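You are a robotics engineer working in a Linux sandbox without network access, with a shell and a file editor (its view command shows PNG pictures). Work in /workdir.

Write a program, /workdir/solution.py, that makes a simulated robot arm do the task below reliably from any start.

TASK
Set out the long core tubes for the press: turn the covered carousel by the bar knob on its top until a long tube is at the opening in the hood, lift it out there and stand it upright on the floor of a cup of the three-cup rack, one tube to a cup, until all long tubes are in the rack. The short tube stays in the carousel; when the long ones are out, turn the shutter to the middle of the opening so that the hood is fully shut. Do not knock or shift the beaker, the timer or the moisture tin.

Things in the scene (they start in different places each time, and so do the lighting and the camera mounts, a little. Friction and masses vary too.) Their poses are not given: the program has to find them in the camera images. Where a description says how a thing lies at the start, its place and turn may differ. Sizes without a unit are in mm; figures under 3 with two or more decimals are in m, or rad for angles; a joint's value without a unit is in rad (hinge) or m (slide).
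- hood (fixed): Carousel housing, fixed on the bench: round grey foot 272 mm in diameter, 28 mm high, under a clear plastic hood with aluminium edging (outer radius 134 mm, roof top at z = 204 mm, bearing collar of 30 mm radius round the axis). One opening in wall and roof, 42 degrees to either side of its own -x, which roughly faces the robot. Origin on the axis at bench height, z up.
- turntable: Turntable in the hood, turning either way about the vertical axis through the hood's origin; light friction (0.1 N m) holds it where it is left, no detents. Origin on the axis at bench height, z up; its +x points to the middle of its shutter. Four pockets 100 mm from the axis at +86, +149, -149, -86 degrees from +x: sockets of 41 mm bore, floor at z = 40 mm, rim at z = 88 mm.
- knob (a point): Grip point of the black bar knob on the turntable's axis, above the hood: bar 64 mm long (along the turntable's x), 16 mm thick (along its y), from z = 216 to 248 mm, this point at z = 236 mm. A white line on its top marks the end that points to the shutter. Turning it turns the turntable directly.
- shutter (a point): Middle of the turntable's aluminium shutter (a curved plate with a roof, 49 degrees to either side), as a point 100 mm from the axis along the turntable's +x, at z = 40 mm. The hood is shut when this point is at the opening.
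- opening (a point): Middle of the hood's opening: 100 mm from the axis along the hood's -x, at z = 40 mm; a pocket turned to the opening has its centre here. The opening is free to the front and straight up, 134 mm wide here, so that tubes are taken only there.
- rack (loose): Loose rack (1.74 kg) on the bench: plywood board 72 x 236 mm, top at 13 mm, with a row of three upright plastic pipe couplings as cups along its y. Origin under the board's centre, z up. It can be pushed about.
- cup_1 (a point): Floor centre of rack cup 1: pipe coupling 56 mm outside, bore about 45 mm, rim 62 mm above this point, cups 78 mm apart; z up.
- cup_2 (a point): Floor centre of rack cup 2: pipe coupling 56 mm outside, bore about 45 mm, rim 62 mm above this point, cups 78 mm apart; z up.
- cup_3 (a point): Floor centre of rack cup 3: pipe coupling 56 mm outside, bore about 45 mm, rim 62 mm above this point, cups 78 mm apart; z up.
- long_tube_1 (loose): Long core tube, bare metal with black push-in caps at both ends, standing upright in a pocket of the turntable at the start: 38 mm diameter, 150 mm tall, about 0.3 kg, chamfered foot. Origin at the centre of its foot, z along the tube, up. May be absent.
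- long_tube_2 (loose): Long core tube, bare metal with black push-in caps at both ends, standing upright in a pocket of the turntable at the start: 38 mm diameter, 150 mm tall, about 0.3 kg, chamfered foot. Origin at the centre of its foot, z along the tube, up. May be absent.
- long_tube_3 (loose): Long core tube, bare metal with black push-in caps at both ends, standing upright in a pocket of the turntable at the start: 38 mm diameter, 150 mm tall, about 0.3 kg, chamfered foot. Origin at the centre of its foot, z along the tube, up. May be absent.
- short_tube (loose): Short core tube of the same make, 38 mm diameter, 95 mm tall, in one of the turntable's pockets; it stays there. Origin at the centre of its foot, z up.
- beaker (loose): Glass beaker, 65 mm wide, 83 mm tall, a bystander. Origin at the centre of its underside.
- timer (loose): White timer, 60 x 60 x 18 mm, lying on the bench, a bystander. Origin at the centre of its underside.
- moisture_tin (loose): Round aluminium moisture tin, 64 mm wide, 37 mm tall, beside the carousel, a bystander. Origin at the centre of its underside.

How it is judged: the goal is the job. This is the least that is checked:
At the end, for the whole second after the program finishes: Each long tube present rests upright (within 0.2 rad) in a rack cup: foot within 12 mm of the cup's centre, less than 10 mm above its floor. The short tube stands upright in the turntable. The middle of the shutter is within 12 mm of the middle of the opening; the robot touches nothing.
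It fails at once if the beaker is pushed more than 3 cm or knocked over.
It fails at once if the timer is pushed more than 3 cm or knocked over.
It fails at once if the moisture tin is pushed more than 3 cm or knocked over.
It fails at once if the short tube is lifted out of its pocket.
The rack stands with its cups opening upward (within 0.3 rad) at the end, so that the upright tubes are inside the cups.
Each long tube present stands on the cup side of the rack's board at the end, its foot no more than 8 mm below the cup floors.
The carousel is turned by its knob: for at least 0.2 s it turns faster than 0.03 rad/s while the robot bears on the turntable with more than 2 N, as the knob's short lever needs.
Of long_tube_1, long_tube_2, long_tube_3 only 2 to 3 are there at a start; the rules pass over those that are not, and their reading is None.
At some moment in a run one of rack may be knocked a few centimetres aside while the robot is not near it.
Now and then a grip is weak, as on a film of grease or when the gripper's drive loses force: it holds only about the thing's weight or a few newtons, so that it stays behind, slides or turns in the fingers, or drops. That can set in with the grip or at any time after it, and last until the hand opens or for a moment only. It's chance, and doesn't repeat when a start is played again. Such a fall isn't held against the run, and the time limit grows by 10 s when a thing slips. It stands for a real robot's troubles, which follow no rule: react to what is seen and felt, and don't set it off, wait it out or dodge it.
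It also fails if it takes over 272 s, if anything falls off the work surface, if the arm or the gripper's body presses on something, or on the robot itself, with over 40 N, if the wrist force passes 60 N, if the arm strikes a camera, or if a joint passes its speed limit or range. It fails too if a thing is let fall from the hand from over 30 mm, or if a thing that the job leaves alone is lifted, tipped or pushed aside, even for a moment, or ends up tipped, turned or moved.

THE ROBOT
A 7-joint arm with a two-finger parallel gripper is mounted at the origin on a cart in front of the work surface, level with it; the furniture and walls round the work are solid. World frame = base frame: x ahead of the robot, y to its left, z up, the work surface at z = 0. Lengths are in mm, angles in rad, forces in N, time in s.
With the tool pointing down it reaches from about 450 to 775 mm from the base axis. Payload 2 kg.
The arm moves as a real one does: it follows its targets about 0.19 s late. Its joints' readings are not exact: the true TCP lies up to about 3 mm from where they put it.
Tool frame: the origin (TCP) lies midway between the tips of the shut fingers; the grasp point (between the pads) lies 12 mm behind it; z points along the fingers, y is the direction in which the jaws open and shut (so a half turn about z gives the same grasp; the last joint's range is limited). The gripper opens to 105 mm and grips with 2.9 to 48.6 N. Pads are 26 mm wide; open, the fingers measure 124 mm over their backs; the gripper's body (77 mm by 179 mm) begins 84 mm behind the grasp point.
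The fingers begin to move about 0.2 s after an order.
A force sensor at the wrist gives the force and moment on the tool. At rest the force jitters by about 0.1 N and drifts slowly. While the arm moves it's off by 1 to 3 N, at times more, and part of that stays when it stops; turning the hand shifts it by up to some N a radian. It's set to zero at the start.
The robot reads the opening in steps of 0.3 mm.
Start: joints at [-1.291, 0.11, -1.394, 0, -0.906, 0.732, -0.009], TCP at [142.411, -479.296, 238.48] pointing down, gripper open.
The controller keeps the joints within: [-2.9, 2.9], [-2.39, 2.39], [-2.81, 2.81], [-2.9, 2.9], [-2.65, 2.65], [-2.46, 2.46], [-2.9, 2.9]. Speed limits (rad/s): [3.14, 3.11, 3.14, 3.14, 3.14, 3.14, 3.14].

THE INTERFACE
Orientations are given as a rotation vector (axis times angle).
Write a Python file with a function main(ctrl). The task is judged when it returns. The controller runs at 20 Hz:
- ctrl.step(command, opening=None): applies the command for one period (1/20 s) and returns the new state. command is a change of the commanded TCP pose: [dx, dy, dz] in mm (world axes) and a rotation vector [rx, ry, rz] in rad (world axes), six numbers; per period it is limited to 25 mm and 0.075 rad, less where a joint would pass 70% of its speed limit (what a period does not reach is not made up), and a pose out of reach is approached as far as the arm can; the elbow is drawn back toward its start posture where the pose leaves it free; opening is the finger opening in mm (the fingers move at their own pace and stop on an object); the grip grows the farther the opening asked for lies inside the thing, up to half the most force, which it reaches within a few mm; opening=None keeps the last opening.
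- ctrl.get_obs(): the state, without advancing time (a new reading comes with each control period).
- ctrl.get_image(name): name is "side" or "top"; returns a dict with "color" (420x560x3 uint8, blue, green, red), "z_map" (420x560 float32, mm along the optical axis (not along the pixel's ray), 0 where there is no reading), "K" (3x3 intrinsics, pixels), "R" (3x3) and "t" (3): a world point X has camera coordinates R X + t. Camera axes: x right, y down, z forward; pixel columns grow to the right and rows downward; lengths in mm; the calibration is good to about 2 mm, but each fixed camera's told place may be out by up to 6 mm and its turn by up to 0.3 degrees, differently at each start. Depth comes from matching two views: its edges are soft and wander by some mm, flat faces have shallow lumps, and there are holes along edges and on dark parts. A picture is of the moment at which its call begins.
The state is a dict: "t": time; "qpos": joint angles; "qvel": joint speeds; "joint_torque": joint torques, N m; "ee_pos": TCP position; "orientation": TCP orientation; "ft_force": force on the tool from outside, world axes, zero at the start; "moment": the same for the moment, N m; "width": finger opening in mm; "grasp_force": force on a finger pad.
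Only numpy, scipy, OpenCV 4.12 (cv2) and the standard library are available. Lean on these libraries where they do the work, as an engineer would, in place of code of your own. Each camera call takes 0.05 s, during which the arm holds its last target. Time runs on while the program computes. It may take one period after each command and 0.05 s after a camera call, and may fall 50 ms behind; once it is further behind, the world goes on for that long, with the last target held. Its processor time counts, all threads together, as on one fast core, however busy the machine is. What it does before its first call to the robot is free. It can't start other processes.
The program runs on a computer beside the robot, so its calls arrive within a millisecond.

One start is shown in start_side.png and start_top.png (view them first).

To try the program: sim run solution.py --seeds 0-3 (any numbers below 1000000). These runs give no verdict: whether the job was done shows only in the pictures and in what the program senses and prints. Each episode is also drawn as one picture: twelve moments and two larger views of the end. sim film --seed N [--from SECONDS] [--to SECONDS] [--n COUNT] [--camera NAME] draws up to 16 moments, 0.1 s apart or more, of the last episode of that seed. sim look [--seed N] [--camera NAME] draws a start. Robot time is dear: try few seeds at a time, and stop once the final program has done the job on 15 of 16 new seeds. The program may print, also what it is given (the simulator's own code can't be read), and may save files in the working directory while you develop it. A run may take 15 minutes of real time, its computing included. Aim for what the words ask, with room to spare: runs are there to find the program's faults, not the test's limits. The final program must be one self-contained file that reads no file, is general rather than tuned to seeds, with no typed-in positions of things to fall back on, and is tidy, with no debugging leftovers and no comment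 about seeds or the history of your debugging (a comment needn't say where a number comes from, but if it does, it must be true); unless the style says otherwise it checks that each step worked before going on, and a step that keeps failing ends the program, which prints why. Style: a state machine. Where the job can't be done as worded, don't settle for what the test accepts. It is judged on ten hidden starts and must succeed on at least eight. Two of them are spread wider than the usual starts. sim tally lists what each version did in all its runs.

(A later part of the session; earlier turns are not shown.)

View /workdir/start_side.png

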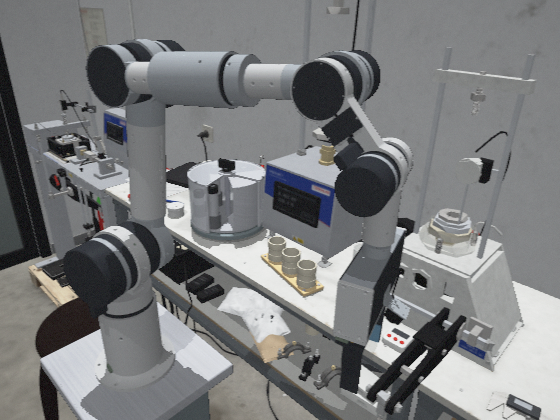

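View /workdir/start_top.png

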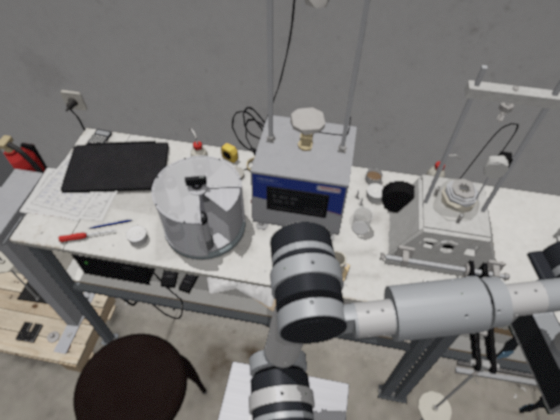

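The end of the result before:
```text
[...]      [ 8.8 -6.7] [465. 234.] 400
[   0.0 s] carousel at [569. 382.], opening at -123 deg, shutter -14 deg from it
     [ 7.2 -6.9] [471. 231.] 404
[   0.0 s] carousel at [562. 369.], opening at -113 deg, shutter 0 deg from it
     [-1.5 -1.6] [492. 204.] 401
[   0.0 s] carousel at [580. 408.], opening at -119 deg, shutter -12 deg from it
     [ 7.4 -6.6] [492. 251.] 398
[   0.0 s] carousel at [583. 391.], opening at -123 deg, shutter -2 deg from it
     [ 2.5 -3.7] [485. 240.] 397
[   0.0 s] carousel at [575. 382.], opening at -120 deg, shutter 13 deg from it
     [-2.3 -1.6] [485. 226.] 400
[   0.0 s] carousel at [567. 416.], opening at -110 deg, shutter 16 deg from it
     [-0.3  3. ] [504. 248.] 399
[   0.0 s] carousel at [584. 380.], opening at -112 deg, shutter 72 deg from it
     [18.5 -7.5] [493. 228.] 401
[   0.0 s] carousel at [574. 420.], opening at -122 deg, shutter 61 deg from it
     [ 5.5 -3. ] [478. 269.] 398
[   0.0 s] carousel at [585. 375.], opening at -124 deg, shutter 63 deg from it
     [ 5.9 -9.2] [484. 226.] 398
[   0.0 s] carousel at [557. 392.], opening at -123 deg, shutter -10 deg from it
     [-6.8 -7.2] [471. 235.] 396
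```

```bash
cd /workdir; md5sum solution.py; time sim run solution.py --seeds 100-107 | grep -v "pocket at"
```

```text
640ba84675b1f61a3b9c01d98c12e93a  solution.py
seed 100: ran (86.75 s, 0.4 s of it while the program computed)
  peaks (forces smoothed over 0.04 s; joint_speed as a share of its limit): {'wrist_N': 9.36, 'joint_speed': 0.47}
  printed:
    [   0.7 s] carousel at [579. 393.], opening at -126 deg, shutter 70 deg from it
    [  34.0 s] a tube stands in cup 1
    [  67.5 s] a tube stands in cup 2
    [  85.5 s] done: 2 long tubes are in the rack and the hood is shut
seed 101: ran (113.59 s, 0.54 s of it while the program computed)
  peaks (forces smoothed over 0.04 s; joint_speed as a share of its limit): {'wrist_N': 14.96, 'joint_speed': 0.47}
  printed:
    [   0.7 s] carousel at [584. 381.], opening at -115 deg, shutter 17 deg from it
    [  35.1 s] a tube stands in cup 1
    [  68.5 s] a tube stands in cup 2
    [  97.9 s] a tube stands in cup 3
    [ 112.3 s] done: 3 long tubes are in the rack and the hood is shut
seed 102: ran (84.78 s, 0.12 s of it while the program computed)
  peaks (forces smoothed over 0.04 s; joint_speed as a share of its limit): {'wrist_N': 16.98, 'joint_speed': 0.44}
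  printed:
    [   0.6 s] carousel at [562. 393.], opening at -120 deg, shutter 37 deg from it
    [  34.5 s] a tube stands in cup 1
    [  66.2 s] a tube stands in cup 2
    [  83.5 s] done: 2 long tubes are in the rack and the hood is shut
seed 103: ran (92.75 s, 0.55 s of it while the program computed)
  peaks (forces smoothed over 0.04 s; joint_speed as a share of its limit): {'wrist_N': 16.71, 'joint_speed': 0.44}
  printed:
    [   0.7 s] carousel at [561. 383.], opening at -106 deg, shutter 46 deg from it
    [  32.9 s] a tube stands in cup 1
    [  62.3 s] a tube stands in cup 2
    [  91.5 s] done: 2 long tubes are in the rack and the hood is shut
seed 104: ran (32.33 s, 0.13 s of it while the program computed)
  peaks (forces smoothed over 0.04 s; joint_speed as a share of its limit): {'wrist_N': 9.69, 'joint_speed': 0.43}
  printed:
    [   0.7 s] carousel at [579. 406.], opening at -126 deg, shutter 23 deg from it
    [  29.0 s] align: the rack is not seen
    [  29.5 s] align: the rack is not seen
    [  30.0 s] align: the rack is not seen
    [  30.5 s] align: the rack is not seen
    [  31.0 s] align: the rack is not seen
    [  31.0 s] giving up, because 'align' keeps failing: the rack is not seen
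seed 105: ran (112.72 s, 0.07 s of it while the program computed)
  peaks (forces smoothed over 0.04 s; joint_speed as a share of its limit): {'wrist_N': 12.24, 'joint_speed': 0.45}
  printed:
    [   0.6 s] carousel at [581. 424.], opening at -116 deg, shutter 33 deg from it
    [  36.7 s] a tube stands in cup 1
    [  66.8 s] a tube stands in cup 2
    [  97.0 s] a tube stands in cup 3
    [ 111.4 s] done: 3 long tubes are in the rack and the hood is shut
seed 106: ran (110.52 s, 0.57 s of it while the program computed)
  peaks (forces smoothed over 0.04 s; joint_speed as a share of its limit): {'wrist_N': 11.48, 'joint_speed': 0.54}
  printed:
    [   0.7 s] carousel at [586. 359.], opening at -116 deg, shutter -1 deg from it
    [  33.3 s] a tube stands in cup 1
    [  64.5 s] a tube stands in cup 2
    [  93.1 s] a tube stands in cup 3
    [ 109.2 s] done: 3 long tubes are in the rack and the hood is shut
seed 107: ran (109.07 s, 0.17 s of it while the program computed)
  peaks (forces smoothed over 0.04 s; joint_speed as a share of its limit): {'wrist_N': 17.12, 'joint_speed': 0.48}
  printed:
    [   0.6 s] carousel at [575. 388.], opening at -112 deg, shutter 78 deg from it
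    [  11.7 s] next_pocket: the tube is not in the middle of the opening
    [  47.0 s] a tube stands in cup 1
    [  78.3 s] a tube stands in cup 2
    [ 107.8 s] done: 2 long tubes are in the rack and the hood is shut
seed 100 drawn, picture: /workdir/pics/film_50_100.png
seed 101 drawn, picture: /workdir/pics/film_50_101.png
seed 102 drawn, picture: /workdir/pics/film_50_102.png
seed 103 drawn, picture: /workdir/pics/film_50_103.png
seed 104 drawn, picture: /workdir/pics/film_50_104.png
seed 105 drawn, picture: /workdir/pics/film_50_105.png
seed 106 drawn, picture: /workdir/pics/film_50_106.png
seed 107 drawn, picture: /workdir/pics/film_50_107.png
8 run

real	7m27.834s
user	0m0.044s
sys	0m0.014s
```

```bash
cd /workdir && md5sum solution.py && sim film --seed 104 --from 18 --to 31 --n 12; ls pics | tail -20
```

```bash
cd /workdir && sed -n 1,600p solution.py
```

```bash
cd /workdir && sed -n 600,1200p solution.py
```

```text
640ba84675b1f61a3b9c01d98c12e93a  solution.py
picture: /workdir/pics/part_6_104.png
film_40_22.png
film_40_23.png
film_42_24.png
film_42_25.png
film_50_100.png
film_50_101.png
film_50_102.png
film_50_103.png
film_50_104.png
film_50_105.png
film_50_106.png
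film_50_107.png
look_1.png
part_0_0.png
part_1_5.png
part_2_5.png
part_3_17.png
part_4_17.png
part_5_23.png
part_6_104.png
```

```text
"""Move the long core tubes from the carousel to the rack, then shut the hood.

A state machine (class Job) over three layers: perception from the two depth cameras, a
clearance check of the gripper against what they saw, and guarded arm motion (class Arm).
Lengths are in mm, angles in rad, forces in N.

    survey -> leave_start -> next_pocket -> ... -> shut_hood -> check
    next_pocket, at a long tube -> pick -> lift_out -> carry -> align -> insert -> release
    weak grip or lost tube -> (put_back) -> recover -> pick, or pick_fallen -> straighten -> carry
    trouble at the knob -> resurvey -> next_pocket
"""
import math
from collections import Counter, namedtuple

import cv2
import numpy as np
from scipy.ndimage import gaussian_filter1d
from scipy.optimize import least_squares
from scipy.spatial.transform import Rotation

DEG = math.pi / 180
UP = np.array([0.0, 0.0, 1.0])
PERIOD = 0.05

# Carousel
HOOD_R, ROOF_Z = 134.0, 204.0
OPENING_HALF, SHUTTER_HALF = 42 * DEG, 49 * DEG
POCKETS = [a * DEG for a in (86, 149, -149, -86)]
POCKET_R, POCKET_FLOOR, POCKET_RIM = 100.0, 40.0, 88.0
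BAR_HALF, BAR_THICK, BAR_TOP, KNOB_Z = 32.0, 16.0, 248.0, 236.0
# Rack and tubes
CUP_R, CUP_PITCH, CUP_FLOOR, CUP_RIM = 28.0, 78.0, 13.0, 75.0
TUBE_R, TUBE_LENGTH = 19.0, 150.0
FEWEST_LONG_TUBES, MOST_LONG_TUBES = 2, 3
# Gripper
PADS = np.array([0.0, 0.0, -12.0])  # grasp point in the tool frame
FINGER_LENGTH = 96.0
BODY_BOXES = [((0, 0, -149), (27, 92, 53)),     # centre and half size of the gripper's body,
              ((-27, 0, -119), (27, 22, 23)),   # of the boss on its side
              ((0, 0, -255), (30, 30, 55)),     # of the flange
              ((0, 0, -345), (110, 110, 35))]   # and of the room that the wrist sweeps
SENSOR_BACK = 212.0     # force sensor behind the TCP
WRIST_RANGE = 2.6       # part of the last joint's range that is used
# Choices
HOLD = 94.0             # grasp point above a tube's foot: deep, so that a slide has room
HOLD_LYING = 128.0      # the same for a fallen tube, which has to swing upright
LEAN = -22 * DEG        # the hand leans toward the robot to keep its body off the press
TUBE_OPEN, TUBE_SHUT = 60.0, 28.0
KNOB_OPEN, KNOB_SHUT = 56.0, 8.0
TRAVEL_Z = 285.0        # TCP height of the empty hand
CARRY_Z, HOVER_Z = CUP_RIM + 36, CUP_RIM + 10  # foot heights of a held tube
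MAX_FAILURES = 5
# Perception
REGION = (320.0, 900.0, -450.0, 700.0)  # x and y bounds of the searched part of the bench
CELL = 3.0              # of the plan grids
ANGLES = np.arange(360) * DEG
SEEN_FOOT_R = 137.0     # soft depth edges make the hood's foot look wider,
SEEN_TUBE_R = 20.5      # and a tube thicker
END_BIAS = 4.0          # and, seen from above, higher

Tube = namedtuple("Tube", "foot axis seen", defaults=[1.0])  # seen: share confirmed by the camera


class StepFailed(Exception):
    """A step did not work; `resume` names the state that deals with it."""

    def __init__(self, why, resume=None):
        super().__init__(why)
        self.resume = resume


# ------------------------------------------------------------------ geometry

def wrap(angle, period=2 * math.pi):
    return (angle + period / 2) % period - period / 2


def unit(angle):
    return np.array([math.cos(angle), math.sin(angle)])


def bearing(v):
    return np.arctan2(v[..., 1], v[..., 0])


def radius(points, centre):
    """Horizontal distance."""
    return np.hypot(points[..., 0] - centre[0], points[..., 1] - centre[1])


def at(xy, z):
    return np.array([xy[0], xy[1], z])


def normalised(v):
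    return v / np.linalg.norm(v)


def tool_frame(angles):
    """The downward tool with its x along yaw, rolled about that x, tilted about the jaw axis."""
    yaw, roll, tilt = angles
    return Rotation.from_euler("ZXY", [yaw, math.pi + roll, tilt])


def hand(yaw, roll=0.0, tilt=0.0):
    return np.array([yaw, roll, tilt])


def grasp_on(tube, height, angles):
    """TCP that puts the pads on a tube at `height` from its foot."""
    return tube.foot + height * tube.axis - tool_frame(angles).apply(PADS)


def wrist_angle(place, yaw):
    """Angle of the last joint with the tool pointing down at `place`."""
    return bearing(place) + math.pi - yaw


def nearest_yaw(place, direction, wrist=0.0):
    """Of the equal grasps along `direction`, the one with the last joint nearest `wrist`."""
    ideal = bearing(place) + math.pi - wrist
    return ideal + wrap(direction - ideal, math.pi)


def cups_of(rack):
    return rack[:2] + np.outer([-1, 0, 1], CUP_PITCH * unit(rack[2]))


def clearance(obstacles, pos, angles, opening=None):
    """Least gap between the obstacle points and the gripper; with `opening`, its fingers too."""
    boxes = list(BODY_BOXES)
    if opening is not None:
        boxes += [((0, side * (opening / 2 + 6), -FINGER_LENGTH / 2), (13, 6, FINGER_LENGTH / 2))
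                  for side in (-1, 1)]
    local = (obstacles - pos) @ tool_frame(angles).as_matrix()
    gaps = np.min([(abs(local - mid) - half).max(1) for mid, half in boxes], 0)
    return np.partition(np.r_[gaps, np.full(3, np.inf)], 2)[2]  # two stray points are ignored


def first_roomy(options, room, enough):
    """The first option with enough room, else the roomiest."""
    rooms = []
    for option in options:
        rooms.append(room(option))
        if rooms[-1] >= enough:
            break
    return options[int(np.argmax(rooms))]


def curve(start, via, end):
    """Path over 0..1 that bends toward `via`."""
    return lambda s: (1 - s) ** 2 * start + 2 * s * (1 - s) * via + s * s * end


# ------------------------------------------------------------------ perception

class View:
    """Averaged frames of one camera as world points; `fix` corrects the camera's told pose."""

    def __init__(self, frames, fix):
        stack = np.stack([f["z_map"] for f in frames])
        count = (stack > 0).sum(0)
        depth = (stack.sum(0) / np.maximum(count, 1)).astype(np.float32)
        depth[2 * count <= len(frames)] = np.nan
        self.depth = depth
        self.grey = cv2.cvtColor(frames[0]["color"], cv2.COLOR_BGR2GRAY).astype(np.float32)
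        self.K, R, t = (np.asarray(frames[0][key], float) for key in "KRt")
        turn, shift = fix
        self.R, self.eye = R @ turn.T, turn @ (-R.T @ t) + shift
        v, u = np.indices(depth.shape, dtype=np.float32)
        to_world = (np.linalg.inv(self.K).T @ self.R).astype(np.float32)
        self.xyz = np.dstack([u * depth, v * depth, depth]) @ to_world + self.eye.astype(np.float32)
        x, y, z = np.moveaxis(self.xyz, 2, 0)
        self.inside = ((x > REGION[0]) & (x < REGION[1]) & (y > REGION[2]) & (y < REGION[3])
                       & (z > -25) & (z < 450))
        self.points = self.xyz[self.inside].astype(float)

    def between(self, low, high):
        return self.points[(self.points[:, 2] > low) & (self.points[:, 2] < high)]

    def solid(self):
        """Mask of the points that are not smeared across a depth edge."""
        step = cv2.morphologyEx(np.nan_to_num(self.depth), cv2.MORPH_GRADIENT, np.ones((3, 3)))
        return self.inside & (step < 30)

    def sample(self, image, points, how=cv2.INTER_NEAREST):
        """Values of `image` where a 2-D array of world points appears."""
        pixels = (points - self.eye) @ self.R.T @ self.K.T
        pixels = (pixels[..., :2] / pixels[..., 2:]).astype(np.float32)
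        return cv2.remap(np.ascontiguousarray(image), pixels, None, how)

    def beyond(self, points):
        """How far behind each point the camera sees a surface."""
        return self.sample(self.depth, points) - (points - self.eye) @ self.R[2]


def level(view):
    """Camera correction that puts the bench at z = 0."""
    points = view.between(-25, 25)
    terms = np.c_[points[:, :2], np.ones(len(points))]
    plane = np.array([0, 0, np.median(points[:, 2])])
    for band in (10, 6, 4, 4):
        flat = abs(points[:, 2] - terms @ plane) < band
        plane = np.linalg.lstsq(terms[flat], points[flat, 2], rcond=None)[0]
    turn = Rotation.from_rotvec([-plane[1], plane[0], 0]).as_matrix()
    pivot = points[flat].mean(0)
    return turn, at(pivot, 0) - turn @ pivot


def grid_cells(points):
    return ((points[:, :2] - REGION[::2]) / CELL).astype(int)


def plan_grid(points):
    """Occupancy of the bench as seen from above."""
    shape = [int((REGION[i + 1] - REGION[i]) / CELL) + 1 for i in (0, 2)]
    grid = np.zeros(shape, np.float32)
    grid[tuple(grid_cells(points).T)] = 1
    return grid


def ring_cover(grid, inner, outer):
    """For each cell, the occupied share of a ring round it."""
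    n = int(outer / CELL) + 1
    r = np.hypot(*np.mgrid[-n:n + 1, -n:n + 1]) * CELL
    ring = ((r >= inner) & (r <= outer)).astype(np.float32)
    return cv2.filter2D(grid, -1, ring / ring.sum(), borderType=cv2.BORDER_CONSTANT)


def squared_off(points):
    """The points, with sloping and unseen faces built up to the height of the top beside them."""
    cells = tuple(grid_cells(points).T)
    heights = np.zeros_like(plan_grid(points))
    np.maximum.at(heights, cells, points[:, 2])
    rise = cv2.dilate(heights, np.ones((15, 15)))[cells] - points[:, 2]
    built = np.vstack([points + np.outer(share * rise, UP) for share in (0, 0.5, 1)])
    voxels = (built / [4, 4, 8]).round() @ [1, 1e3, 1e6]
    return built[np.unique(voxels, return_index=True)[1]]


def grid_peak(score):
    return (np.array(np.unravel_index(score.argmax(), score.shape)) + 0.5) * CELL + REGION[::2]


def locate_hood(view):
    """Rough axis of the hood: a round roof on a round wall."""
    roof = cv2.dilate(plan_grid(view.between(ROOF_Z - 12, ROOF_Z + 8)), np.ones((2, 2)))
    disc = ring_cover(roof, 40, HOOD_R - 6) - ring_cover(roof, HOOD_R + 8, HOOD_R + 36)
    score = disc.clip(0) * ring_cover(plan_grid(view.between(45, 180)), HOOD_R - 7, HOOD_R + 5)
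    if score.max() < 0.03:
        raise StepFailed("the hood is not seen")
    return grid_peak(score)


def fit_hood(view, centre, opening=None):
    """Axis of the hood from the near side of its foot and of its wall beside the opening."""
    points = view.xyz[view.solid()].astype(float)
    points = points[(radius(points, centre) < HOOD_R + 30) & (points[:, 2] < 180)]
    foot = (points[:, 2] > 8) & (points[:, 2] < 22)
    want = np.where(foot, SEEN_FOOT_R, HOOD_R)
    for band in (20, 10, 6):
        side = bearing(points[:, :2] - centre)
        wall = points[:, 2] > 45
        if opening is not None:
            wall &= abs(wrap(side - opening)) > OPENING_HALF + 3 * DEG
        near = ((foot | wall) & (abs(radius(points, centre) - want) < band)
                & (abs(wrap(side - bearing(view.eye[:2] - centre))) < 80 * DEG))
        if near.sum() < 100:
            raise StepFailed("too little of the hood's wall is seen")
        centre = least_squares(lambda c: radius(points[near], c) - want[near], centre,
                               loss="soft_l1", f_scale=2).x
    return centre


def roof_drop(view, centre):
    """Depth of the seen surface below the hood's roof: a row per degree, a column per radius."""
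    spokes = np.c_[np.cos(ANGLES), np.sin(ANGLES)][:, None]
    xy = centre + np.arange(55.0, 118.0, 3.0)[None, :, None] * spokes
    roof = ROOF_Z
    for _ in range(2):
        z = view.sample(view.xyz[..., 2], np.dstack([xy, np.full(xy.shape[:2], roof)]))
        on_roof = abs(z - ROOF_Z) < 12
        if on_roof.any():
            roof = np.percentile(z[on_roof], 60)
    return roof - z


def find_opening(drop):
    """Bearing of the sector in which the roof is missing or only the lower shutter shows."""
    low = np.nan_to_num(drop, nan=2.5).clip(-2, 5).mean(1)
    off = abs(wrap(ANGLES[:, None] - ANGLES)) - OPENING_HALF
    edges = -np.tanh(off / (0.3 * DEG)) * (abs(off) < 13.5 * DEG) + 0.3 * (off < 0)
    return wrap(ANGLES[gaussian_filter1d(edges @ low, 1.5, mode="wrap").argmax()])


def roof_gap(drop):
    """Per degree, whether the camera looks down into the hood there."""
    return (np.nan_to_num(drop, nan=99) > 11).mean(1) > 0.6


def find_turntable(view, centre, opening):
    """Bearing of the shutter: along the bar, to the side that the gap and the white line show."""
    top = view.between(BAR_TOP - 12, BAR_TOP + 6)
    top = top[radius(top, centre) < BAR_HALF + 12]
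    if len(top) < 25:
        raise StepFailed("the knob is not seen")
    bar = bearing(np.linalg.eigh(np.cov(top[:, :2].T))[1][:, 1])
    within = abs(wrap(ANGLES - opening)) < OPENING_HALF
    gap = roof_gap(roof_drop(view, centre))

    def evidence(end):
        uncovered = abs(wrap(ANGLES - end)) > SHUTTER_HALF
        line = np.array([[at(centre + s * unit(end), BAR_TOP) for s in range(10, 25, 2)]])
        white = view.sample(view.grey, line, cv2.INTER_LINEAR).mean()
        return (uncovered == gap)[within].sum() + 0.2 * white

    return wrap(max((bar, bar + math.pi), key=evidence))


def locate_rack(view):
    """Rough rack pose (x, y, bearing of the row): three rings in a row."""
    grid = plan_grid(view.between(25, CUP_RIM + 6))
    cup = (ring_cover(grid, CUP_R - 7, CUP_R + 3) - ring_cover(grid, CUP_R + 6, CUP_R + 16)).clip(0)
    best, pose = 0.02, None
    for row in np.arange(0, 180, 3) * DEG:
        dx, dy = CUP_PITCH * unit(row) / CELL
        ends = [cv2.warpAffine(cup, np.float32([[1, 0, s * dy], [0, 1, s * dx]]), cup.shape[::-1])
                for s in (-1, 1)]
        score = cup * ends[0] * ends[1]
        if score.max() > best:
            best, pose = score.max(), np.r_[grid_peak(score), row]
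    return pose


def fit_rack(view, pose):
    """Rack pose from the cups' near walls, or None if they are not about `pose`."""
    points = view.between(24, CUP_RIM - 10)
    points = points[radius(points, pose) < 130]
    for band in (10, 6, 4):
        cups = cups_of(pose)
        own = np.argmin([radius(points, cup) for cup in cups], 0)
        out = points[:, :2] - cups[own]
        facing = abs(wrap(bearing(out) - bearing(view.eye[:2] - cups[own]))) < 70 * DEG
        use = facing & (abs(np.hypot(*out.T) - CUP_R) < band)
        if np.bincount(own[use], minlength=3).min() < 50:
            return None
        pose = least_squares(lambda q: np.hypot(*(points[use, :2] - cups_of(q)[own[use]]).T) - CUP_R,
                             pose, loss="soft_l1", f_scale=1.5, x_scale=[1, 1, 0.01]).x
    return pose if use.sum() > 0.8 * facing.sum() else None


def find_rack(view, last=None):
    pose = None if last is None else fit_rack(view, last)
    if pose is None:
        rough = locate_rack(view)
        pose = None if rough is None else fit_rack(view, rough)
    if pose is None:
        raise StepFailed("the rack is not seen")
    if last is not None:
        pose[2] = last[2] + wrap(pose[2] - last[2], math.pi)
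    return pose


def fit_cylinder(points, foot, axis, stiffness):
    """Axis line of a tube's barrel near the guess; `stiffness` resists a change of direction."""
    for band in (14, 7, 4):
        across = np.linalg.svd(axis[None])[2][1:]
        along = (points - foot) @ axis
        flat = (points - foot) @ across.T
        use = (along > 10) & (along < TUBE_LENGTH - 20) & (abs(np.hypot(*flat.T) - SEEN_TUBE_R) < band)
        if use.sum() < 30:
            break
        flat, along = flat[use], along[use, None] / 100

        def misfit(p):
            return np.r_[np.hypot(*(flat - p[:2] - along * p[2:]).T) - SEEN_TUBE_R, stiffness * p[2:]]

        p = least_squares(misfit, np.zeros(4), loss="soft_l1", f_scale=1.5).x
        foot, axis = foot + p[:2] @ across, normalised(axis + p[2:] @ across / 100)
    return foot, axis


def slide_to_ends(view, foot, axis):
    """Place a tube along its axis line, from where the camera meets it and where it sees past."""
    step, margin = 2.0, 7
    length = int(TUBE_LENGTH / step)
    s = np.arange(-100, 100 + TUBE_LENGTH, step)
    sideways = normalised(np.cross(axis, view.eye - foot))
    front = np.cross(sideways, axis)
    skin = [TUBE_R * (math.cos(a) * front + math.sin(a) * sideways) for a in (-0.35, 0, 0.35)]
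    beyond = view.beyond(foot + s[:, None, None] * axis + np.array(skin))
    met, missed = (abs(beyond) < 8).mean(1), (beyond >= 8).mean(1)
    inside = np.pad(np.ones(length), margin)
    match = np.correlate(met - missed, inside)
    shifts = s[margin:][:len(match)] - END_BIAS * axis[2]
    # Nothing may be met just beyond the ends; where the ends are hidden, the guess stands.
    best = (match - 2 * np.correlate(met, 1 - inside) - 0.25 * abs(shifts).clip(0, 14)).argmax()
    return Tube(foot + shifts[best] * axis, axis, match[best] / length)


def fit_tube(view, foot, axis, points=None, stiffness=0.5):
    points = view.points if points is None else points
    points = points[np.linalg.norm(points - foot - axis * TUBE_LENGTH / 2, axis=1) < 120]
    return slide_to_ends(view, *fit_cylinder(points, foot, axis, stiffness))


def stands_at(view, place, low, high):
    """Whether something as thick as a tube stands at `place` between two heights."""
    return (radius(view.between(low, high), place) < TUBE_R + 10).sum() > high - low


def pocket_content(view, place):
    """'long', 'short' or 'empty' for the pocket at `place`; None if no pocket is there."""
    if not stands_at(view, place, 55, POCKET_RIM - 3):
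        return None
    if stands_at(view, place, 150, 185):
        return "long"
    return "short" if stands_at(view, place, 100, 130) else "empty"


def cup_has_tube(view, place):
    top = CUP_FLOOR + TUBE_LENGTH
    return stands_at(view, place, top - 45, top - 5) and not stands_at(view, place, top + 12, top + 32)


def find_stray_tube(views, points):
    """The tube that best explains `points`, with its foot at the right end; None if none does."""
    points = points[points[:, 2] < 230]
    grid = cv2.dilate(plan_grid(points), np.ones((3, 3))).astype(np.uint8)
    labels = cv2.connectedComponents(grid)[1][tuple(grid_cells(points).T)]
    if len(points) < 100 or np.bincount(labels).max() < 100:
        return None
    points = points[labels == np.bincount(labels).argmax()]
    middle = points.mean(0)
    axis = np.linalg.eigh(np.cov(points.T))[1][:, 2]
    axis *= 1 if axis[2] >= 0 else -1
    inward = normalised(np.mean([normalised(middle - view.eye) for view in views], 0))
    foot = middle + 0.7 * TUBE_R * inward - axis * TUBE_LENGTH / 2
    foot, axis = fit_cylinder(points, foot, axis, 0.2)
    view, tube = max(((view, slide_to_ends(view, foot, axis)) for view in views),
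                     key=lambda pair: pair[1].seen)
    if tube.seen < 0.4:
        return None
    if axis[2] < 0.8 and sum(cap_contrast(view, tube) for view in views) < 0:
        return Tube(tube.foot + TUBE_LENGTH * axis, -axis, tube.seen)
    return tube


def cap_contrast(view, tube):
    """Positive if the end taken for the top is the darker one: its black cap is the longer."""
    s = np.arange(5.0, 32.0)
    front = normalised(np.cross(np.cross(tube.axis, view.eye - tube.foot), tube.axis))
    line = tube.foot + TUBE_R * front + np.array([s, TUBE_LENGTH - s])[..., None] * tube.axis
    in_sight = (abs(view.beyond(line)) < 12).mean(1).min()
    foot, top = view.sample(view.grey, line, cv2.INTER_LINEAR).mean(1)
    return in_sight * (foot - top) / (foot + top + 1)


# ------------------------------------------------------------------ motion

class Arm:
    """Keeps the commanded pose (pos, angles) and moves it smoothly under force guards."""

    def __init__(self, ctrl):
        self.ctrl = ctrl
        self.obs = ctrl.get_obs()
        self.pos = self.tcp.copy()
        self.angles = hand(bearing(self.pos) + math.pi)
        self.angles[0] = self.true_yaw
        self.holding = False
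        self.zero = self.wrench

    @property
    def tcp(self):
        return np.asarray(self.obs["ee_pos"], float)

    @property
    def frame(self):
        return Rotation.from_rotvec(self.obs["orientation"])

    @property
    def yaw(self):
        return self.angles[0]

    @property
    def true_yaw(self):
        jaws = bearing(self.frame.as_matrix()[:, 1])
        return self.yaw + wrap(jaws + math.pi / 2 - self.yaw)

    @property
    def width(self):
        return self.obs["width"]

    @property
    def wrench(self):
        return np.r_[self.obs["ft_force"], self.obs["moment"]]

    def tare(self):
        readings = []
        for _ in range(4):
            self.step()
            readings.append(self.wrench)
        self.zero = np.mean(readings, 0)

    def load(self, point=PADS):
        """Force since the tare on a tool point; its level part from the moment, which drifts less."""
        _, _, fz, mx, my, _ = self.wrench - self.zero
        rx, ry, rz = self.frame.apply(point + SENSOR_BACK * UP) / 1000
        return np.array([(my + rx * fz) / rz, (ry * fz - mx) / rz, fz])

    def step(self, pos=None, angles=None, opening=None):
        pos = self.pos if pos is None else np.array(pos, float)
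        angles = self.angles if angles is None else np.array(angles, float)
        turn = (tool_frame(angles) * tool_frame(self.angles).inv()).as_rotvec()
        self.obs = self.ctrl.step(np.r_[pos - self.pos, turn], opening)
        self.pos, self.angles = pos, angles
        if self.holding and self.width < 2 * TUBE_R - 5:
            self.holding = False
            self.halt()
            raise StepFailed("the tube slipped out of the fingers", "recover")

    def wait(self, seconds):
        for _ in range(round(seconds / PERIOD)):
            self.step()

    def halt(self):
        """Take the target back to where the tool is."""
        place = self.tcp
        n = math.ceil(np.linalg.norm(place - self.pos) / 20 + 1e-6)
        for left in range(n, 0, -1):
            self.step(self.pos + (place - self.pos) / left)

    def follow(self, path, length, angles, speed, limit, settle):
        """Run along path(0..1), turning to `angles`; a push of over `limit` stops it."""
        first = self.angles
        turn = np.zeros(3) if angles is None else angles - first
        seconds = max(math.pi / 2 * max(length / speed, np.linalg.norm(turn) / 1.25),
                      math.sqrt(length / 150), 0.2)
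        n = math.ceil(seconds / PERIOD)
        before = self.wrench[:3]
        for i in range(1, n + 1 + (7 if settle else 0)):
            s = 0.5 - 0.5 * math.cos(math.pi * min(i / n, 1))
            self.step(path(s), first + s * turn)
            force = self.wrench[:3]
            if min(np.linalg.norm(force - before), np.linalg.norm(force)) > limit:
                self.halt()
                raise StepFailed("the tool met something on its way")
        if settle and np.linalg.norm(self.tcp - self.pos) > 10:
            self.pos = self.tcp.copy()
            raise StepFailed("the arm did not reach its target")

    def move(self, pos, angles=None, speed=250.0, limit=15.0, settle=True, via=None):
        """Straight move, or a curve that bends toward `via`."""
        a, c = self.pos, np.asarray(pos, float)
        b = (a + c) / 2 if via is None else via
        length = np.linalg.norm(b - a) + np.linalg.norm(c - b)
        self.follow(curve(a, b, c), length, angles, speed, limit, settle)

    def swing(self, azimuth):
        """Turn about the base, keeping the reach and the height."""
        reach, start, z = np.hypot(*self.pos[:2]), bearing(self.pos), self.pos[2]
        self.follow(lambda s: at(reach * unit(start + s * (azimuth - start)), z),
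                    reach * abs(azimuth - start), hand(azimuth + math.pi), 380.0, 15.0, False)

    def rise(self, z, **options):
        if self.pos[2] < z - 1:
            self.move(at(self.pos, z), **options)

    def open(self, width):
        """Open the fingers, easing off any load first so that the hand does not spring."""
        self.holding = False
        self.halt()
        for _ in range(40):
            self.step(opening=width)
            if self.width > width - 2:
                return
        raise StepFailed("the fingers did not open")

    def give(self, gain):
        """One period's step of a compliant target toward the load on the pads."""
        load = self.load()
        return (gain * (load - load.clip(-1, 1) * [0.3, 0.3, 1])).clip(-0.5, 0.5)

    def grip(self, size, shut):
        """Close slowly on a thing `size` thick, giving way to it; True if it is gripped."""
        self.tare()
        opening = min(self.width, size + 20)
        while opening > shut:
            opening -= 1.0
            self.step(self.pos + self.give(0.035) * [1, 1, 0], opening=opening)
        self.wait(0.25)
        return abs(self.width - size) < 0.15 * size

    def loosen(self, force):
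        """Ease the grip to about `force`."""
        opening = self.width - 1.3
        for _ in range(120):
            excess = self.obs["grasp_force"] - force
            if excess < 0.8:
                return
```

```text
                return
            opening += 0.0018 * (excess + 1)
            self.step(opening=opening)

    def lower(self, z, speed, point):
        """Go down to height z, giving way sideways; True if the tool point came to rest."""
        z, pushes = min(z, self.pos[2]), 0
        for _ in range(round(((self.pos[2] - z) / speed + 0.25) / PERIOD)):
            load = self.load(point)
            pushes = pushes + 1 if load[2] > 4.5 else 0
            if pushes >= 2 or load[2] > 9:
                self.halt()
                return True
            aside = (0.06 * (load[:2] - load[:2].clip(-0.5, 0.5))).clip(-0.4, 0.4)
            self.step(at(self.pos[:2] + aside, max(z, self.pos[2] - speed * PERIOD)))
        return False

    def feel_way_in(self, point):
        """Slide lightly over a rim in a spiral; True once the tool sinks into the bore."""
        start, sweep = self.tcp, 0.0
        for _ in range(170):
            press = self.load(point)[2]
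            reach = 0.62 * sweep
            if press > 2.5:
                sweep += 0.55 / max(reach, 2.5)
            self.step(at(start[:2] + reach * unit(sweep),
                         self.pos[2] + np.clip(0.07 * (press - 5), -0.5, 0.5)))
            if self.tcp[2] < start[2] - 7:
                self.halt()
                return True
            if reach > 9:
                break
        self.halt()
        return False


# ------------------------------------------------------------------ the job

class Job:
    """Each state is a method that returns the name of the next state or raises StepFailed."""

    # Where a failed state goes on, unless the failure says otherwise; by default it is repeated.
    FALLBACK = {"next_pocket": "resurvey", "shut_hood": "resurvey", "pick": "recover",
                "lift_out": "put_back", "pick_fallen": "recover", "insert": "align"}

    def __init__(self, ctrl):
        self.ctrl, self.arm = ctrl, Arm(ctrl)
        self.failures = Counter()   # per state, since the last tube was placed
        self.fix = {}               # per camera: correction of its told pose
        self.seen_axis = {}         # per camera: where it sees the carousel's axis
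        self.axis = None            # carousel axis
        self.opening = None         # bearing of the opening from the axis
        self.sightings = []         # measurements of that bearing with the hood open
        self.shutter = None         # bearing of the turntable's +x
        self.knob_yaw = None        # tool yaw minus shutter bearing while the knob is held
        self.stops = None           # turntable angles from the opening that are left to inspect
        self.obstacles = None       # points on the tall things round the carousel
        self.edge = None            # x of the bench's front edge
        self.gate = None            # where a tube is clear of the hood
        self.before = None          # both views before the current tube was taken
        self.rack = None
        self.filled = set()         # indices of the cups that hold a tube
        self.cup = None             # index of the cup being filled
        self.source = None          # the tube to pick up
        self.clutter = None         # points round a stray tube
        self.grasp = None           # the held tube in the tool frame

    def run(self):
        state, pause = "survey", 0.0
        while state != "done":
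            try:
                self.arm.wait(pause)
                state, pause = getattr(self, state)(), 0.0
            except StepFailed as failure:
                self.say(f"{state}: {failure}")
                self.failures[state] += 1
                if self.failures[state] >= MAX_FAILURES:
                    self.say(f"giving up, because '{state}' keeps failing: {failure}")
                    return
                state, pause = failure.resume or self.FALLBACK.get(state, state), 0.3
        self.say(f"done: {len(self.filled)} long tubes are in the rack and the hood is shut")

    def say(self, text):
        print(f"[{self.ctrl.get_obs()['t']:6.1f} s] {text}")

    def look(self, camera, count=3):
        frames = [self.ctrl.get_image(camera) for _ in range(count)]
        if camera not in self.fix:
            self.fix[camera] = level(View(frames, (np.eye(3), np.zeros(3))))
        return View(frames, self.fix[camera])

    @property
    def pocket(self):
        return self.axis + POCKET_R * unit(self.opening)

    def find_gate(self):
        """A place in front of the opening that is clear of walls and well inside the bench's edge."""
        places = [self.pocket + 80 * unit(self.opening + turn * DEG)
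                  for turn in sorted(range(-40, 41, 10), key=abs)]
        places.sort(key=lambda place: -min(place[0] - self.edge, 65))
        return first_roomy(places, lambda xy: np.partition(radius(self.obstacles, xy), 9)[9], 90.0)

    def in_hood(self, place):
        return radius(place, self.axis) < HOOD_R + TUBE_R

    def things_near(self, place):
        """Points on what the gripper has to keep clear of round `place`."""
        shut = ANGLES[abs(wrap(ANGLES - self.opening)) >= OPENING_HALF - DEG][::2]
        roof = [at(self.axis + r * unit(a), ROOF_Z) for a in shut for r in np.linspace(30, HOOD_R, 10)]
        bar = [at(self.axis + s * unit(self.shutter), z)
               for s in np.linspace(-BAR_HALF - 5, BAR_HALF + 5, 16) for z in (225, BAR_TOP)]
        things = np.vstack([self.obstacles, roof, bar])
        return things[radius(things, place) < 280]

    def travel(self, xy, angles, z=TRAVEL_Z):
        """Take the empty hand to above `xy`, by way of the gate if it enters or leaves the hood."""
        self.arm.rise(z - 20, settle=False)
        via = at(self.gate, z) if self.in_hood(self.arm.pos) != self.in_hood(xy) else None
        self.arm.move(at(xy, z), angles, speed=300.0, settle=False, via=via)
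        self.arm.wait(0.25)

    def stand_back(self):
        """Go where the arm hides the carousel from neither camera."""
        azimuth = bearing(self.axis) - 40 * DEG
        self.travel(490 * unit(azimuth), hand(azimuth + math.pi))

    # ---- finding the scene

    def survey(self):
        views = {camera: self.look(camera, 6) for camera in ("top", "side")}
        rough, openings = locate_hood(views["top"]), []
        for camera, view in views.items():
            centre = fit_hood(view, rough)
            centre = fit_hood(view, centre, find_opening(roof_drop(view, centre)))
            openings.append(find_opening(roof_drop(view, centre)))
            self.seen_axis[camera] = centre
        if abs(wrap(openings[0] - openings[1])) > 15 * DEG:
            raise StepFailed("the cameras disagree about the opening")
        self.axis = np.mean(list(self.seen_axis.values()), 0)
        self.opening = openings[0] + wrap(openings[1] - openings[0]) / 2
        self.shutter = find_turntable(views["top"], self.seen_axis["top"], self.opening)
        parts = {camera: view.xyz[view.solid()] for camera, view in views.items()}
        self.obstacles = np.vstack([
            squared_off(part[(part[:, 2] > CUP_RIM + 12) & ~self.in_hood(part)])
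            + at(self.axis - self.seen_axis[camera], 0) for camera, part in parts.items()])
        self.edge = np.mean([np.percentile(part[abs(part[:, 2]) < 4, 0], 0.5)
                             for part in parts.values()])
        self.gate = self.find_gate()
        way = 1 if wrap(self.shutter - self.opening) >= 0 else -1
        self.stops = [way * a for a in sorted(p % (2 * math.pi) for p in POCKETS)]
        self.say(f"carousel at {self.axis.round()}, opening at {self.opening / DEG:.0f} deg, "
                 f"shutter {wrap(self.shutter - self.opening) / DEG:.0f} deg from it")
        return "leave_start"

    def leave_start(self):
        self.arm.rise(TRAVEL_Z, settle=False)
        self.arm.swing(bearing(self.axis) - 12 * DEG)
        return "next_pocket"

    def resurvey(self):
        """Measure the turntable's angle afresh."""
        self.leave_knob()
        self.stand_back()
        self.shutter = find_turntable(self.look("top", 6), self.seen_axis["top"], self.opening)
        return "next_pocket"

    def adopt_axis(self, axis):
        """Take the axis as felt at the knob, and correct the cameras by it."""
        for camera, (turn, shift) in self.fix.items():
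            self.fix[camera] = turn, shift + at(axis - self.seen_axis[camera], 0)
            self.seen_axis[camera] = axis
        self.obstacles = self.obstacles + at(axis - self.axis, 0)
        self.axis = axis

    def sight_opening(self, view):
        """Note the opening's bearing from a view of the open hood, unless the arm is in the way."""
        drop = roof_drop(view, self.axis)
        around = abs(wrap(ANGLES - self.opening)) < OPENING_HALF + 15 * DEG
        change = wrap(find_opening(drop) - self.opening)
        if (drop[around] < -20).mean() < 0.02 and abs(change) < 12 * DEG:
            self.sightings.append(self.opening + change)

    # ---- the knob

    def take_knob(self, turn):
        """Grip the bar such that the last joint has the most room in the sense of `turn`."""
        arm = self.arm
        yaw = nearest_yaw(self.axis, self.shutter, np.sign(turn) * (WRIST_RANGE - math.pi / 2))
        arm.step(opening=KNOB_OPEN)
        self.travel(self.axis, hand(yaw))
        arm.move(at(self.axis, BAR_TOP + 10), limit=10.0, settle=False)
        arm.move(at(self.axis, KNOB_Z + PADS[2] + 2), speed=40.0, limit=8.0)
        self.knob_yaw = yaw - self.shutter
        if not arm.grip(BAR_THICK, KNOB_SHUT):
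            raise StepFailed("the knob is not square in the fingers")

    def leave_knob(self):
        if self.knob_yaw is not None:
            self.arm.open(KNOB_OPEN)
            self.knob_yaw = None
            self.arm.rise(BAR_TOP + 17, settle=False)

    def stroke(self, turn):
        """Turn the held knob; False if it resisted or pried the fingers open.

        The hand circles the axis if it holds the bar off its middle. That circle is fitted
        during the turn (places as complex numbers), leads the target, and gives the axis in
        the robot's own readings.
        """
        arm = self.arm
        yaw0, start, eased = arm.yaw, arm.pos.copy(), np.zeros(3)
        n = math.ceil(max(abs(turn) / 0.5, 1.0) / PERIOD)
        phases, places = np.zeros(0, complex), np.zeros(0, complex)
        for i in range(1, n + 9):
            phases = np.append(phases, np.exp(1j * arm.true_yaw))
            places = np.append(places, complex(*arm.tcp[:2]))
            spread = phases - phases.mean()
            crank = np.vdot(spread, places) / (np.vdot(spread, spread).real + 0.1)
            yaw = yaw0 + turn * (0.5 - 0.5 * math.cos(math.pi * min(i / n, 1)))
            orbit = crank * (np.exp(1j * yaw) - np.exp(1j * yaw0))
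            eased += arm.give(0.025)
            arm.step(start + eased + [orbit.real, orbit.imag, 0], hand(yaw))
            self.shutter = arm.true_yaw - self.knob_yaw
            if arm.width > BAR_THICK + 3 or np.linalg.norm(arm.load()) > 35:
                for _ in range(3):
                    arm.step(angles=hand(arm.yaw + np.clip(arm.true_yaw - arm.yaw, -0.07, 0.07)))
                return False
        centres = places - crank * phases
        if abs(turn) > 20 * DEG and centres.std() < 0.6:
            self.adopt_axis(np.array([centres.mean().real, centres.mean().imag]))
        return True

    def turn_to(self, angle):
        """Bring the shutter to `angle` from the opening; the knob stays gripped."""
        arm = self.arm
        for _ in range(5):
            turn = wrap(self.opening + angle - self.shutter)
            if self.knob_yaw is not None and abs(turn) < 1 * DEG:
                return
            if abs(wrist_angle(self.axis, arm.yaw + turn)) > WRIST_RANGE:
                self.leave_knob()
            if self.knob_yaw is None:
                self.take_knob(turn)
            wrist = wrist_angle(self.axis, arm.yaw)
            if not self.stroke(np.clip(turn, wrist - WRIST_RANGE, wrist + WRIST_RANGE)):
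                self.say("the knob did not follow the hand; gripping it again")
                self.leave_knob()
        raise StepFailed("the turntable did not reach its angle")

    def next_pocket(self):
        """Turn the next pocket to the opening and see what it holds."""
        if not self.stops or len(self.filled) == MOST_LONG_TUBES:
            return "shut_hood"
        self.turn_to(self.stops[0])
        view = self.look("side")
        content = pocket_content(view, self.pocket)
        if content is None:
            raise StepFailed("no pocket came to the opening")
        self.say(f"pocket at {self.stops[0] / DEG:.0f} deg: {content}")
        self.sight_opening(view)
        if content != "long":
            self.stops.pop(0)
            return "next_pocket"
        self.source = Tube(at(self.pocket, POCKET_FLOOR), UP)
        seen = fit_tube(view, self.source.foot, UP, view.between(POCKET_RIM + 6, 200), 50.0)
        if radius(seen.foot, self.pocket) > 10:
            raise StepFailed("the tube is not in the middle of the opening")
        self.before = [view, self.look("top")]
        self.leave_knob()
        return "pick"

    # ---- the tubes

    def pick(self):
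        """Grip the upright source tube: deep and squarely, as far as there is room for the hand."""
        tube = self.source
        things = self.things_near(tube.foot)
        if self.in_hood(tube.foot):
            square = nearest_yaw(tube.foot, self.opening)
        else:
            square = bearing(tube.foot) + math.pi
            things = np.vstack([things, self.clutter])

        def room(option):
            height, angles = option
            pos = grasp_on(tube, height, angles)
            return min(clearance(things, pos + dz * UP, angles, TUBE_OPEN) for dz in (0, 50))

        options = [(HOLD + higher, hand(square + turn * DEG, 0, LEAN))
                   for higher in (0, 12, 24, 36) for turn in sorted(range(-60, 61, 10), key=abs)]
        height, angles = first_roomy(options, room, 13.0)
        self.grip_tube(tube, height, angles, TUBE_OPEN)
        return "lift_out"

    def grip_tube(self, tube, height, angles, opening):
        arm = self.arm
        pos = grasp_on(tube, height, angles)
        arm.step(opening=opening)
        self.travel(pos, angles, BAR_TOP + 22)
        arm.move(pos + 70 * UP, speed=150.0, limit=10.0, settle=False)
        arm.move(pos, speed=40.0, limit=8.0)
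        if not arm.grip(2 * TUBE_R, TUBE_SHUT):
            raise StepFailed("the tube is not between the fingers")
        arm.holding = True
        axis = arm.frame.inv().apply(tube.axis) * [1, 0, 1]
        self.grasp = Tube(PADS - height * normalised(axis), normalised(axis))

    @property
    def held(self):
        """The held tube in the world."""
        frame = self.arm.frame
        return Tube(self.arm.tcp + frame.apply(self.grasp.foot), frame.apply(self.grasp.axis))

    def upright_pose(self, foot, yaw):
        """Hand pose that holds the tube upright with its foot at `foot`."""
        angles = hand(yaw, 0, math.atan2(self.grasp.axis[0], -self.grasp.axis[2]))
        return foot - tool_frame(angles).apply(self.grasp.foot), angles

    def track_tube(self, view, trust):
        """Update the tube's place in the hand; True if it has plainly slid or turned.

        Of a difference within the camera's error, only the share `trust` of the part across
        the tube is taken over.
        """
        arm, expected = self.arm, self.held
        to_tool = arm.frame.inv()
        local = to_tool.apply(view.points - arm.tcp)
        points = view.points[(local[:, 2] > 6) | (abs(local[:, 0]) > 19) | (abs(local[:, 1]) < 12)]
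        guess = slide_to_ends(view, expected.foot, expected.axis)
        if guess.seen < 0.6:
            pads = arm.tcp + arm.frame.apply(PADS)
            slants = np.arange(-88, 89, 4) * DEG
            axes = arm.frame.apply([(math.sin(a), 0, -math.cos(a)) for a in slants])
            guess = max([guess] + [slide_to_ends(view, pads - HOLD * axis, axis) for axis in axes],
                        key=lambda tube: tube.seen)
        tube = fit_tube(view, guess.foot, guess.axis, points)
        axis = normalised(to_tool.apply(tube.axis) * [1, 0, 1])
        turned = np.linalg.norm(axis - self.grasp.axis) > 0.09
        if not turned:
            axis = self.grasp.axis
            tube = fit_tube(view, guess.foot, expected.axis, points, 50.0)
        if tube.seen < 0.3:
            raise StepFailed("the held tube is not seen",
                             "recover" if arm.obs["grasp_force"] < 1 else None)
        change = to_tool.apply(tube.foot - expected.foot)
        moved = turned or np.linalg.norm(change) > 9
        if not moved:
            change = trust * (change - (change @ axis) * axis)
        self.grasp = Tube(self.grasp.foot + change, axis)
        return moved

    def lift_out(self):
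        """Lift the tube clear; go on once it is seen to stay put in the fingers."""
        arm = self.arm
        for _ in range(2):
            arm.rise(arm.pos[2] + POCKET_RIM + 14 - self.held.foot[2], speed=110.0)
            moved = self.track_tube(self.look("side"), 0.2)
            if arm.obs["grasp_force"] < 10 or self.held.foot[2] < POCKET_RIM - 12:
                break
            if not moved:
                return "carry"
        raise StepFailed("the grip on the tube is weak")

    def put_back(self):
        """Set the tube down where it was taken, to grip it anew; keep hold if it will not seat."""
        arm, floor = self.arm, self.source.foot[2]
        arm.move(*self.upright_pose(at(self.source.foot, self.held.foot[2]), arm.yaw), speed=40.0)
        self.seat(floor, POCKET_RIM)
        if self.held.foot[2] > floor + 30:
            arm.rise(arm.pos[2] + CARRY_Z - self.held.foot[2], speed=100.0)
            return "carry"
        return "recover"

    def seat(self, floor, rim):
        """Lower the held tube past a rim and down to a floor, as far as it will go."""
        arm, foot = self.arm, self.grasp.foot
        above = arm.tcp[2] - self.held.foot[2]
        arm.tare()
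        on_rim = arm.lower(rim - 12 + above, 20.0, foot)
        if not on_rim or arm.feel_way_in(foot):
            if not arm.lower(floor + 12 + above, 32.0, foot):
                arm.lower(floor - 1 + above, 14.0, foot)
        if self.held.foot[2] > floor + 10:
            self.track_tube(self.look("side"), 0.0)  # it may have slid down in the fingers

    def cup_yaw(self, cup):
        """The yaw at which the hand has most room at a cup, leaning toward the robot if it can."""
        neighbours = [at(place, z) for place in cups_of(self.rack)[list(self.filled)]
                      for z in np.linspace(CUP_RIM, CUP_FLOOR + TUBE_LENGTH, 12)]
        things = np.vstack([self.things_near(cup), *neighbours])

        def room(yaw):
            pos, angles = self.upright_pose(at(cup, CUP_FLOOR), yaw)
            return min(clearance(things, pos + dz * UP, angles) for dz in (0, 60))

        yaws = [math.pi + turn * DEG for turn in sorted(range(-140, 141, 10), key=abs)]
        return first_roomy([y for y in yaws if abs(wrist_angle(cup, y)) < WRIST_RANGE], room, 12.0)

    def take_tube_to(self, cup):
        """Carry the tube to above a cup, as low as the hand and the placed tubes allow."""
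        arm, start = self.arm, self.held.foot
        end, angles = self.upright_pose(at(cup, CARRY_Z), self.cup_yaw(cup))
        bend = start + at(1.6 * (self.gate - self.pocket), 0) * self.in_hood(start)
        track = curve(start[:2], bend[:2], cup)(np.linspace(0, 1, 40)[:, None])
        via = at(arm.pos + bend - start, end[2]) if self.in_hood(start) else (arm.pos + end) / 2
        things = self.things_near(bend)

        def room(lift):
            path = curve(arm.pos + lift * UP, via + lift * UP, end + lift * UP)
            return min(clearance(things, path(s), arm.angles + s * (angles - arm.angles), 2 * TUBE_R)
                       for s in np.linspace(0, 1, 16))

        if any(radius(track, place).min() < 60 for place in cups_of(self.rack)[list(self.filled)]):
            lift = CUP_FLOOR + TUBE_LENGTH + 25 - min(start[2], CARRY_Z)
        else:
            lift = first_roomy([0, 20, 40, 60], room, 12.0)
        arm.rise(arm.pos[2] + lift, settle=False)
        arm.move(end + lift * UP, angles, speed=300.0, via=via + lift * UP)

    def carry(self):
        """To the empty cup farthest from the carousel, so as to pass over no tube.

        Cups beyond the bench's edge come last, lest the first tube tip the rack off it.
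        """
        self.rack = find_rack(self.look("side", 2), self.rack)
        cups = cups_of(self.rack)
        self.cup = max(set(range(3)) - self.filled,
                       key=lambda i: (min(cups[i][0] - self.edge, 10), radius(cups[i], self.axis)))
        self.take_tube_to(cups[self.cup])
        return "align"

    def align(self):
        """Bring the foot to just above the cup, seeing both in the same picture."""
        arm = self.arm
        for _ in range(4):
            if self.held.foot[2] < CARRY_Z - 10:
                arm.rise(arm.pos[2] + CARRY_Z - self.held.foot[2], speed=100.0)
            view = self.look("side", 4)
            moved = self.track_tube(view, 0.8 if self.failures["insert"] else 0.5)
            self.rack = find_rack(view, self.rack)
            cup = cups_of(self.rack)[self.cup]
            if self.held.foot[2] < CUP_RIM + 3:
                continue
            if moved or radius(self.held.foot, cup) > 12:
                self.take_tube_to(cup)
            else:
                arm.move(*self.upright_pose(at(cup, HOVER_Z), arm.yaw), speed=60.0)
                return "insert"
        raise StepFailed("the tube does not come to rest over the cup")

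    def foot_is_at_cup(self):
        """Whether the rack still stands where the held tube is."""
        self.rack = find_rack(self.look("side", 2), self.rack)
        return radius(self.held.foot, cups_of(self.rack)[self.cup]) < 12

    def insert(self):
        """Stand the tube on the cup's floor; the rack is checked before and after."""
        if not self.foot_is_at_cup():
            raise StepFailed("the rack has moved")
        self.seat(CUP_FLOOR, CUP_RIM)
        if self.held.foot[2] > CUP_FLOOR + 10:
            raise StepFailed("the tube stopped short of the cup's floor")
        if not self.foot_is_at_cup():
            raise StepFailed("the tube went down beside the cup")
        return "release"

    def release(self):
        self.arm.open(TUBE_OPEN)
        self.arm.rise(CUP_FLOOR + TUBE_LENGTH + 55)
        view = self.look("side")
        self.rack = find_rack(view, self.rack)
        if not cup_has_tube(view, cups_of(self.rack)[self.cup]):
            raise StepFailed("the tube does not stand in its cup", "recover")
        self.sight_opening(self.look("top"))
        return self.placed(self.cup)

    def placed(self, cup):
        self.say(f"a tube stands in cup {cup + 1}")
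        self.filled.add(cup)
        self.stops.pop(0)
        self.failures.clear()
        return "next_pocket"

    # ---- a tube that got away

    def recover(self):
        """Let go, step aside and find the tube: in its pocket, in a cup or somewhere else."""
        arm = self.arm
        arm.open(TUBE_OPEN)
        self.travel(self.axis, hand(nearest_yaw(self.axis, arm.yaw)))
        views = [self.look("side", 4), self.look("top", 4)]
        if pocket_content(views[0], self.pocket) == "long":
            tube = fit_tube(views[0], at(self.pocket, POCKET_FLOOR), UP,
                            views[0].between(POCKET_RIM + 6, 230), 50.0)
            if radius(tube.foot, self.pocket) < 10 and tube.foot[2] < POCKET_FLOOR + 20:
                self.source = Tube(at(self.pocket, POCKET_FLOOR), UP)
                return "pick"
        for view in views:
            try:
                self.rack = find_rack(view, self.rack)
                break
            except StepFailed:
                continue  # the tube may be lying across it
        if self.rack is not None:
            for index in set(range(3)) - self.filled:
                if cup_has_tube(views[0], cups_of(self.rack)[index]):
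                    return self.placed(index)
        tube = find_stray_tube(views, self.new_points(views))
        if tube is None:
            raise StepFailed("the tube is nowhere to be seen")
        slant = math.acos(min(tube.axis[2], 1.0))
        self.say(f"the tube is at {tube.foot.round()}, {slant / DEG:.0f} deg from upright")
        points = np.vstack([view.xyz[view.solid()] for view in views])
        points = points[(radius(points, tube.foot + tube.axis * TUBE_LENGTH / 2) < 220)
                        & (points[:, 2] > 8) & (points[:, 2] < ROOF_Z)]
        along = ((points - tube.foot) @ tube.axis).clip(0, TUBE_LENGTH)
        off_tube = np.linalg.norm(points - tube.foot - along[:, None] * tube.axis, axis=1)
        self.source, self.clutter = tube, points[off_tube > TUBE_R + 9]
        return "pick" if slant < 12 * DEG else "pick_fallen"

    def new_points(self, views):
        """What stands in front of the earlier views and is neither the rack nor a tube in it."""
        points = np.vstack([view.xyz[view.solid() & (view.depth < old.depth - 10)]
                            for view, old in zip(views, self.before)]).astype(float)
        keep = points[:, 2] > 17
        for index, cup in enumerate([] if self.rack is None else cups_of(self.rack)):
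            top = np.inf if index in self.filled else CUP_RIM + 5
            keep &= (radius(points, cup) > CUP_R + 5) | (points[:, 2] > top)
        return points[keep]

    def pick_fallen(self):
        """Grip a lying or leaning tube near its top and let it swing upright about the pads."""
        arm, tube = self.arm, self.source
        things = np.vstack([self.things_near(tube.foot + HOLD_LYING * tube.axis), self.clutter])
        opening = 2 * TUBE_R + 16
        yaw = nearest_yaw(tube.foot, bearing(tube.axis))
        away = bearing(tube.foot) + math.pi + wrap(bearing(tube.axis) - bearing(tube.foot))
        if abs(wrist_angle(tube.foot, away)) < WRIST_RANGE - 0.4:
            yaw = away  # what is left of the slant then leans the hand toward the robot
        toward_top = -math.cos(yaw - bearing(tube.axis))

        def raised(angles):
            """The tube as if lifted by what keeps the fingertips off the bench."""
            tips = tool_frame(angles).apply([(x, y, 0) for x in (-13, 13)
                                             for y in (-opening / 2 - 8, opening / 2 + 8)])
            lowest = grasp_on(tube, HOLD_LYING, angles)[2] + tips[:, 2].min()
            return tube._replace(foot=tube.foot + max(3.0 - lowest, 0.0) * UP)

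        def room(angles):
            pos = grasp_on(raised(angles), HOLD_LYING, angles)
            return min(clearance(things, pos + dz * UP, angles, opening) for dz in (0, 60))

        options = [hand(yaw, roll * DEG, toward_top * tilt * DEG)
                   for roll in (0, -12, 12, -24, 24) for tilt in (25, 0, -20)]
        angles = max(options, key=lambda a: min(room(a), 10.0) - 8 * abs(a[1]) + 6 * toward_top * a[2])
        if room(angles) < -4:
            raise StepFailed("there is no room for the hand at the fallen tube")
        self.grip_tube(raised(angles), HOLD_LYING, angles, opening)
        arm.move(arm.pos + 8 * UP, speed=60.0)
        arm.loosen(5.0)
        start = arm.pos
        pads = HOLD_LYING * tube.axis
        swing = math.acos(tube.axis[2]) * normalised(np.cross(tube.axis, UP))
        arm.follow(lambda s: start + Rotation.from_rotvec(s * swing).apply(pads) - pads + 6 * s * UP,
                   HOLD_LYING * np.linalg.norm(swing), hand(yaw, 0, angles[2]), 70.0, 15.0, True)
        arm.step(opening=TUBE_SHUT)
        arm.wait(0.5)
        self.grasp = Tube(PADS + HOLD_LYING * UP, -UP)
        return "straighten"

    def straighten(self):
        """Lift the recovered tube clear and tilt the hand by what it still slants."""
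        arm = self.arm
        arm.rise(CARRY_Z + HOLD_LYING + PADS[2], speed=120.0)
        for _ in range(3):
            self.track_tube(self.look("side", 4), 0.8)
            if self.held.axis[2] > math.cos(2 * DEG):
                return "carry"
            pads = arm.pos + arm.frame.apply(PADS)
            pos, angles = self.upright_pose(at(pads, CARRY_Z), arm.yaw)
            if abs(angles[2]) > 50 * DEG:
                break
            arm.move(pos, angles)
        raise StepFailed("the tube did not come upright")

    # ---- the end

    def shut_hood(self):
        if self.sightings:
            self.opening = np.mean(self.sightings)
        self.turn_to(0.0)
        self.leave_knob()
        return "check"

    def check(self):
        """Look at the finished job from a distance."""
        self.stand_back()
        top, side = self.look("top", 4), self.look("side")
        seen = find_turntable(top, self.axis, self.opening)
        if roof_gap(roof_drop(top, self.axis)).sum() > 1 or abs(wrap(seen - self.opening)) > 15 * DEG:
            self.shutter = seen
```

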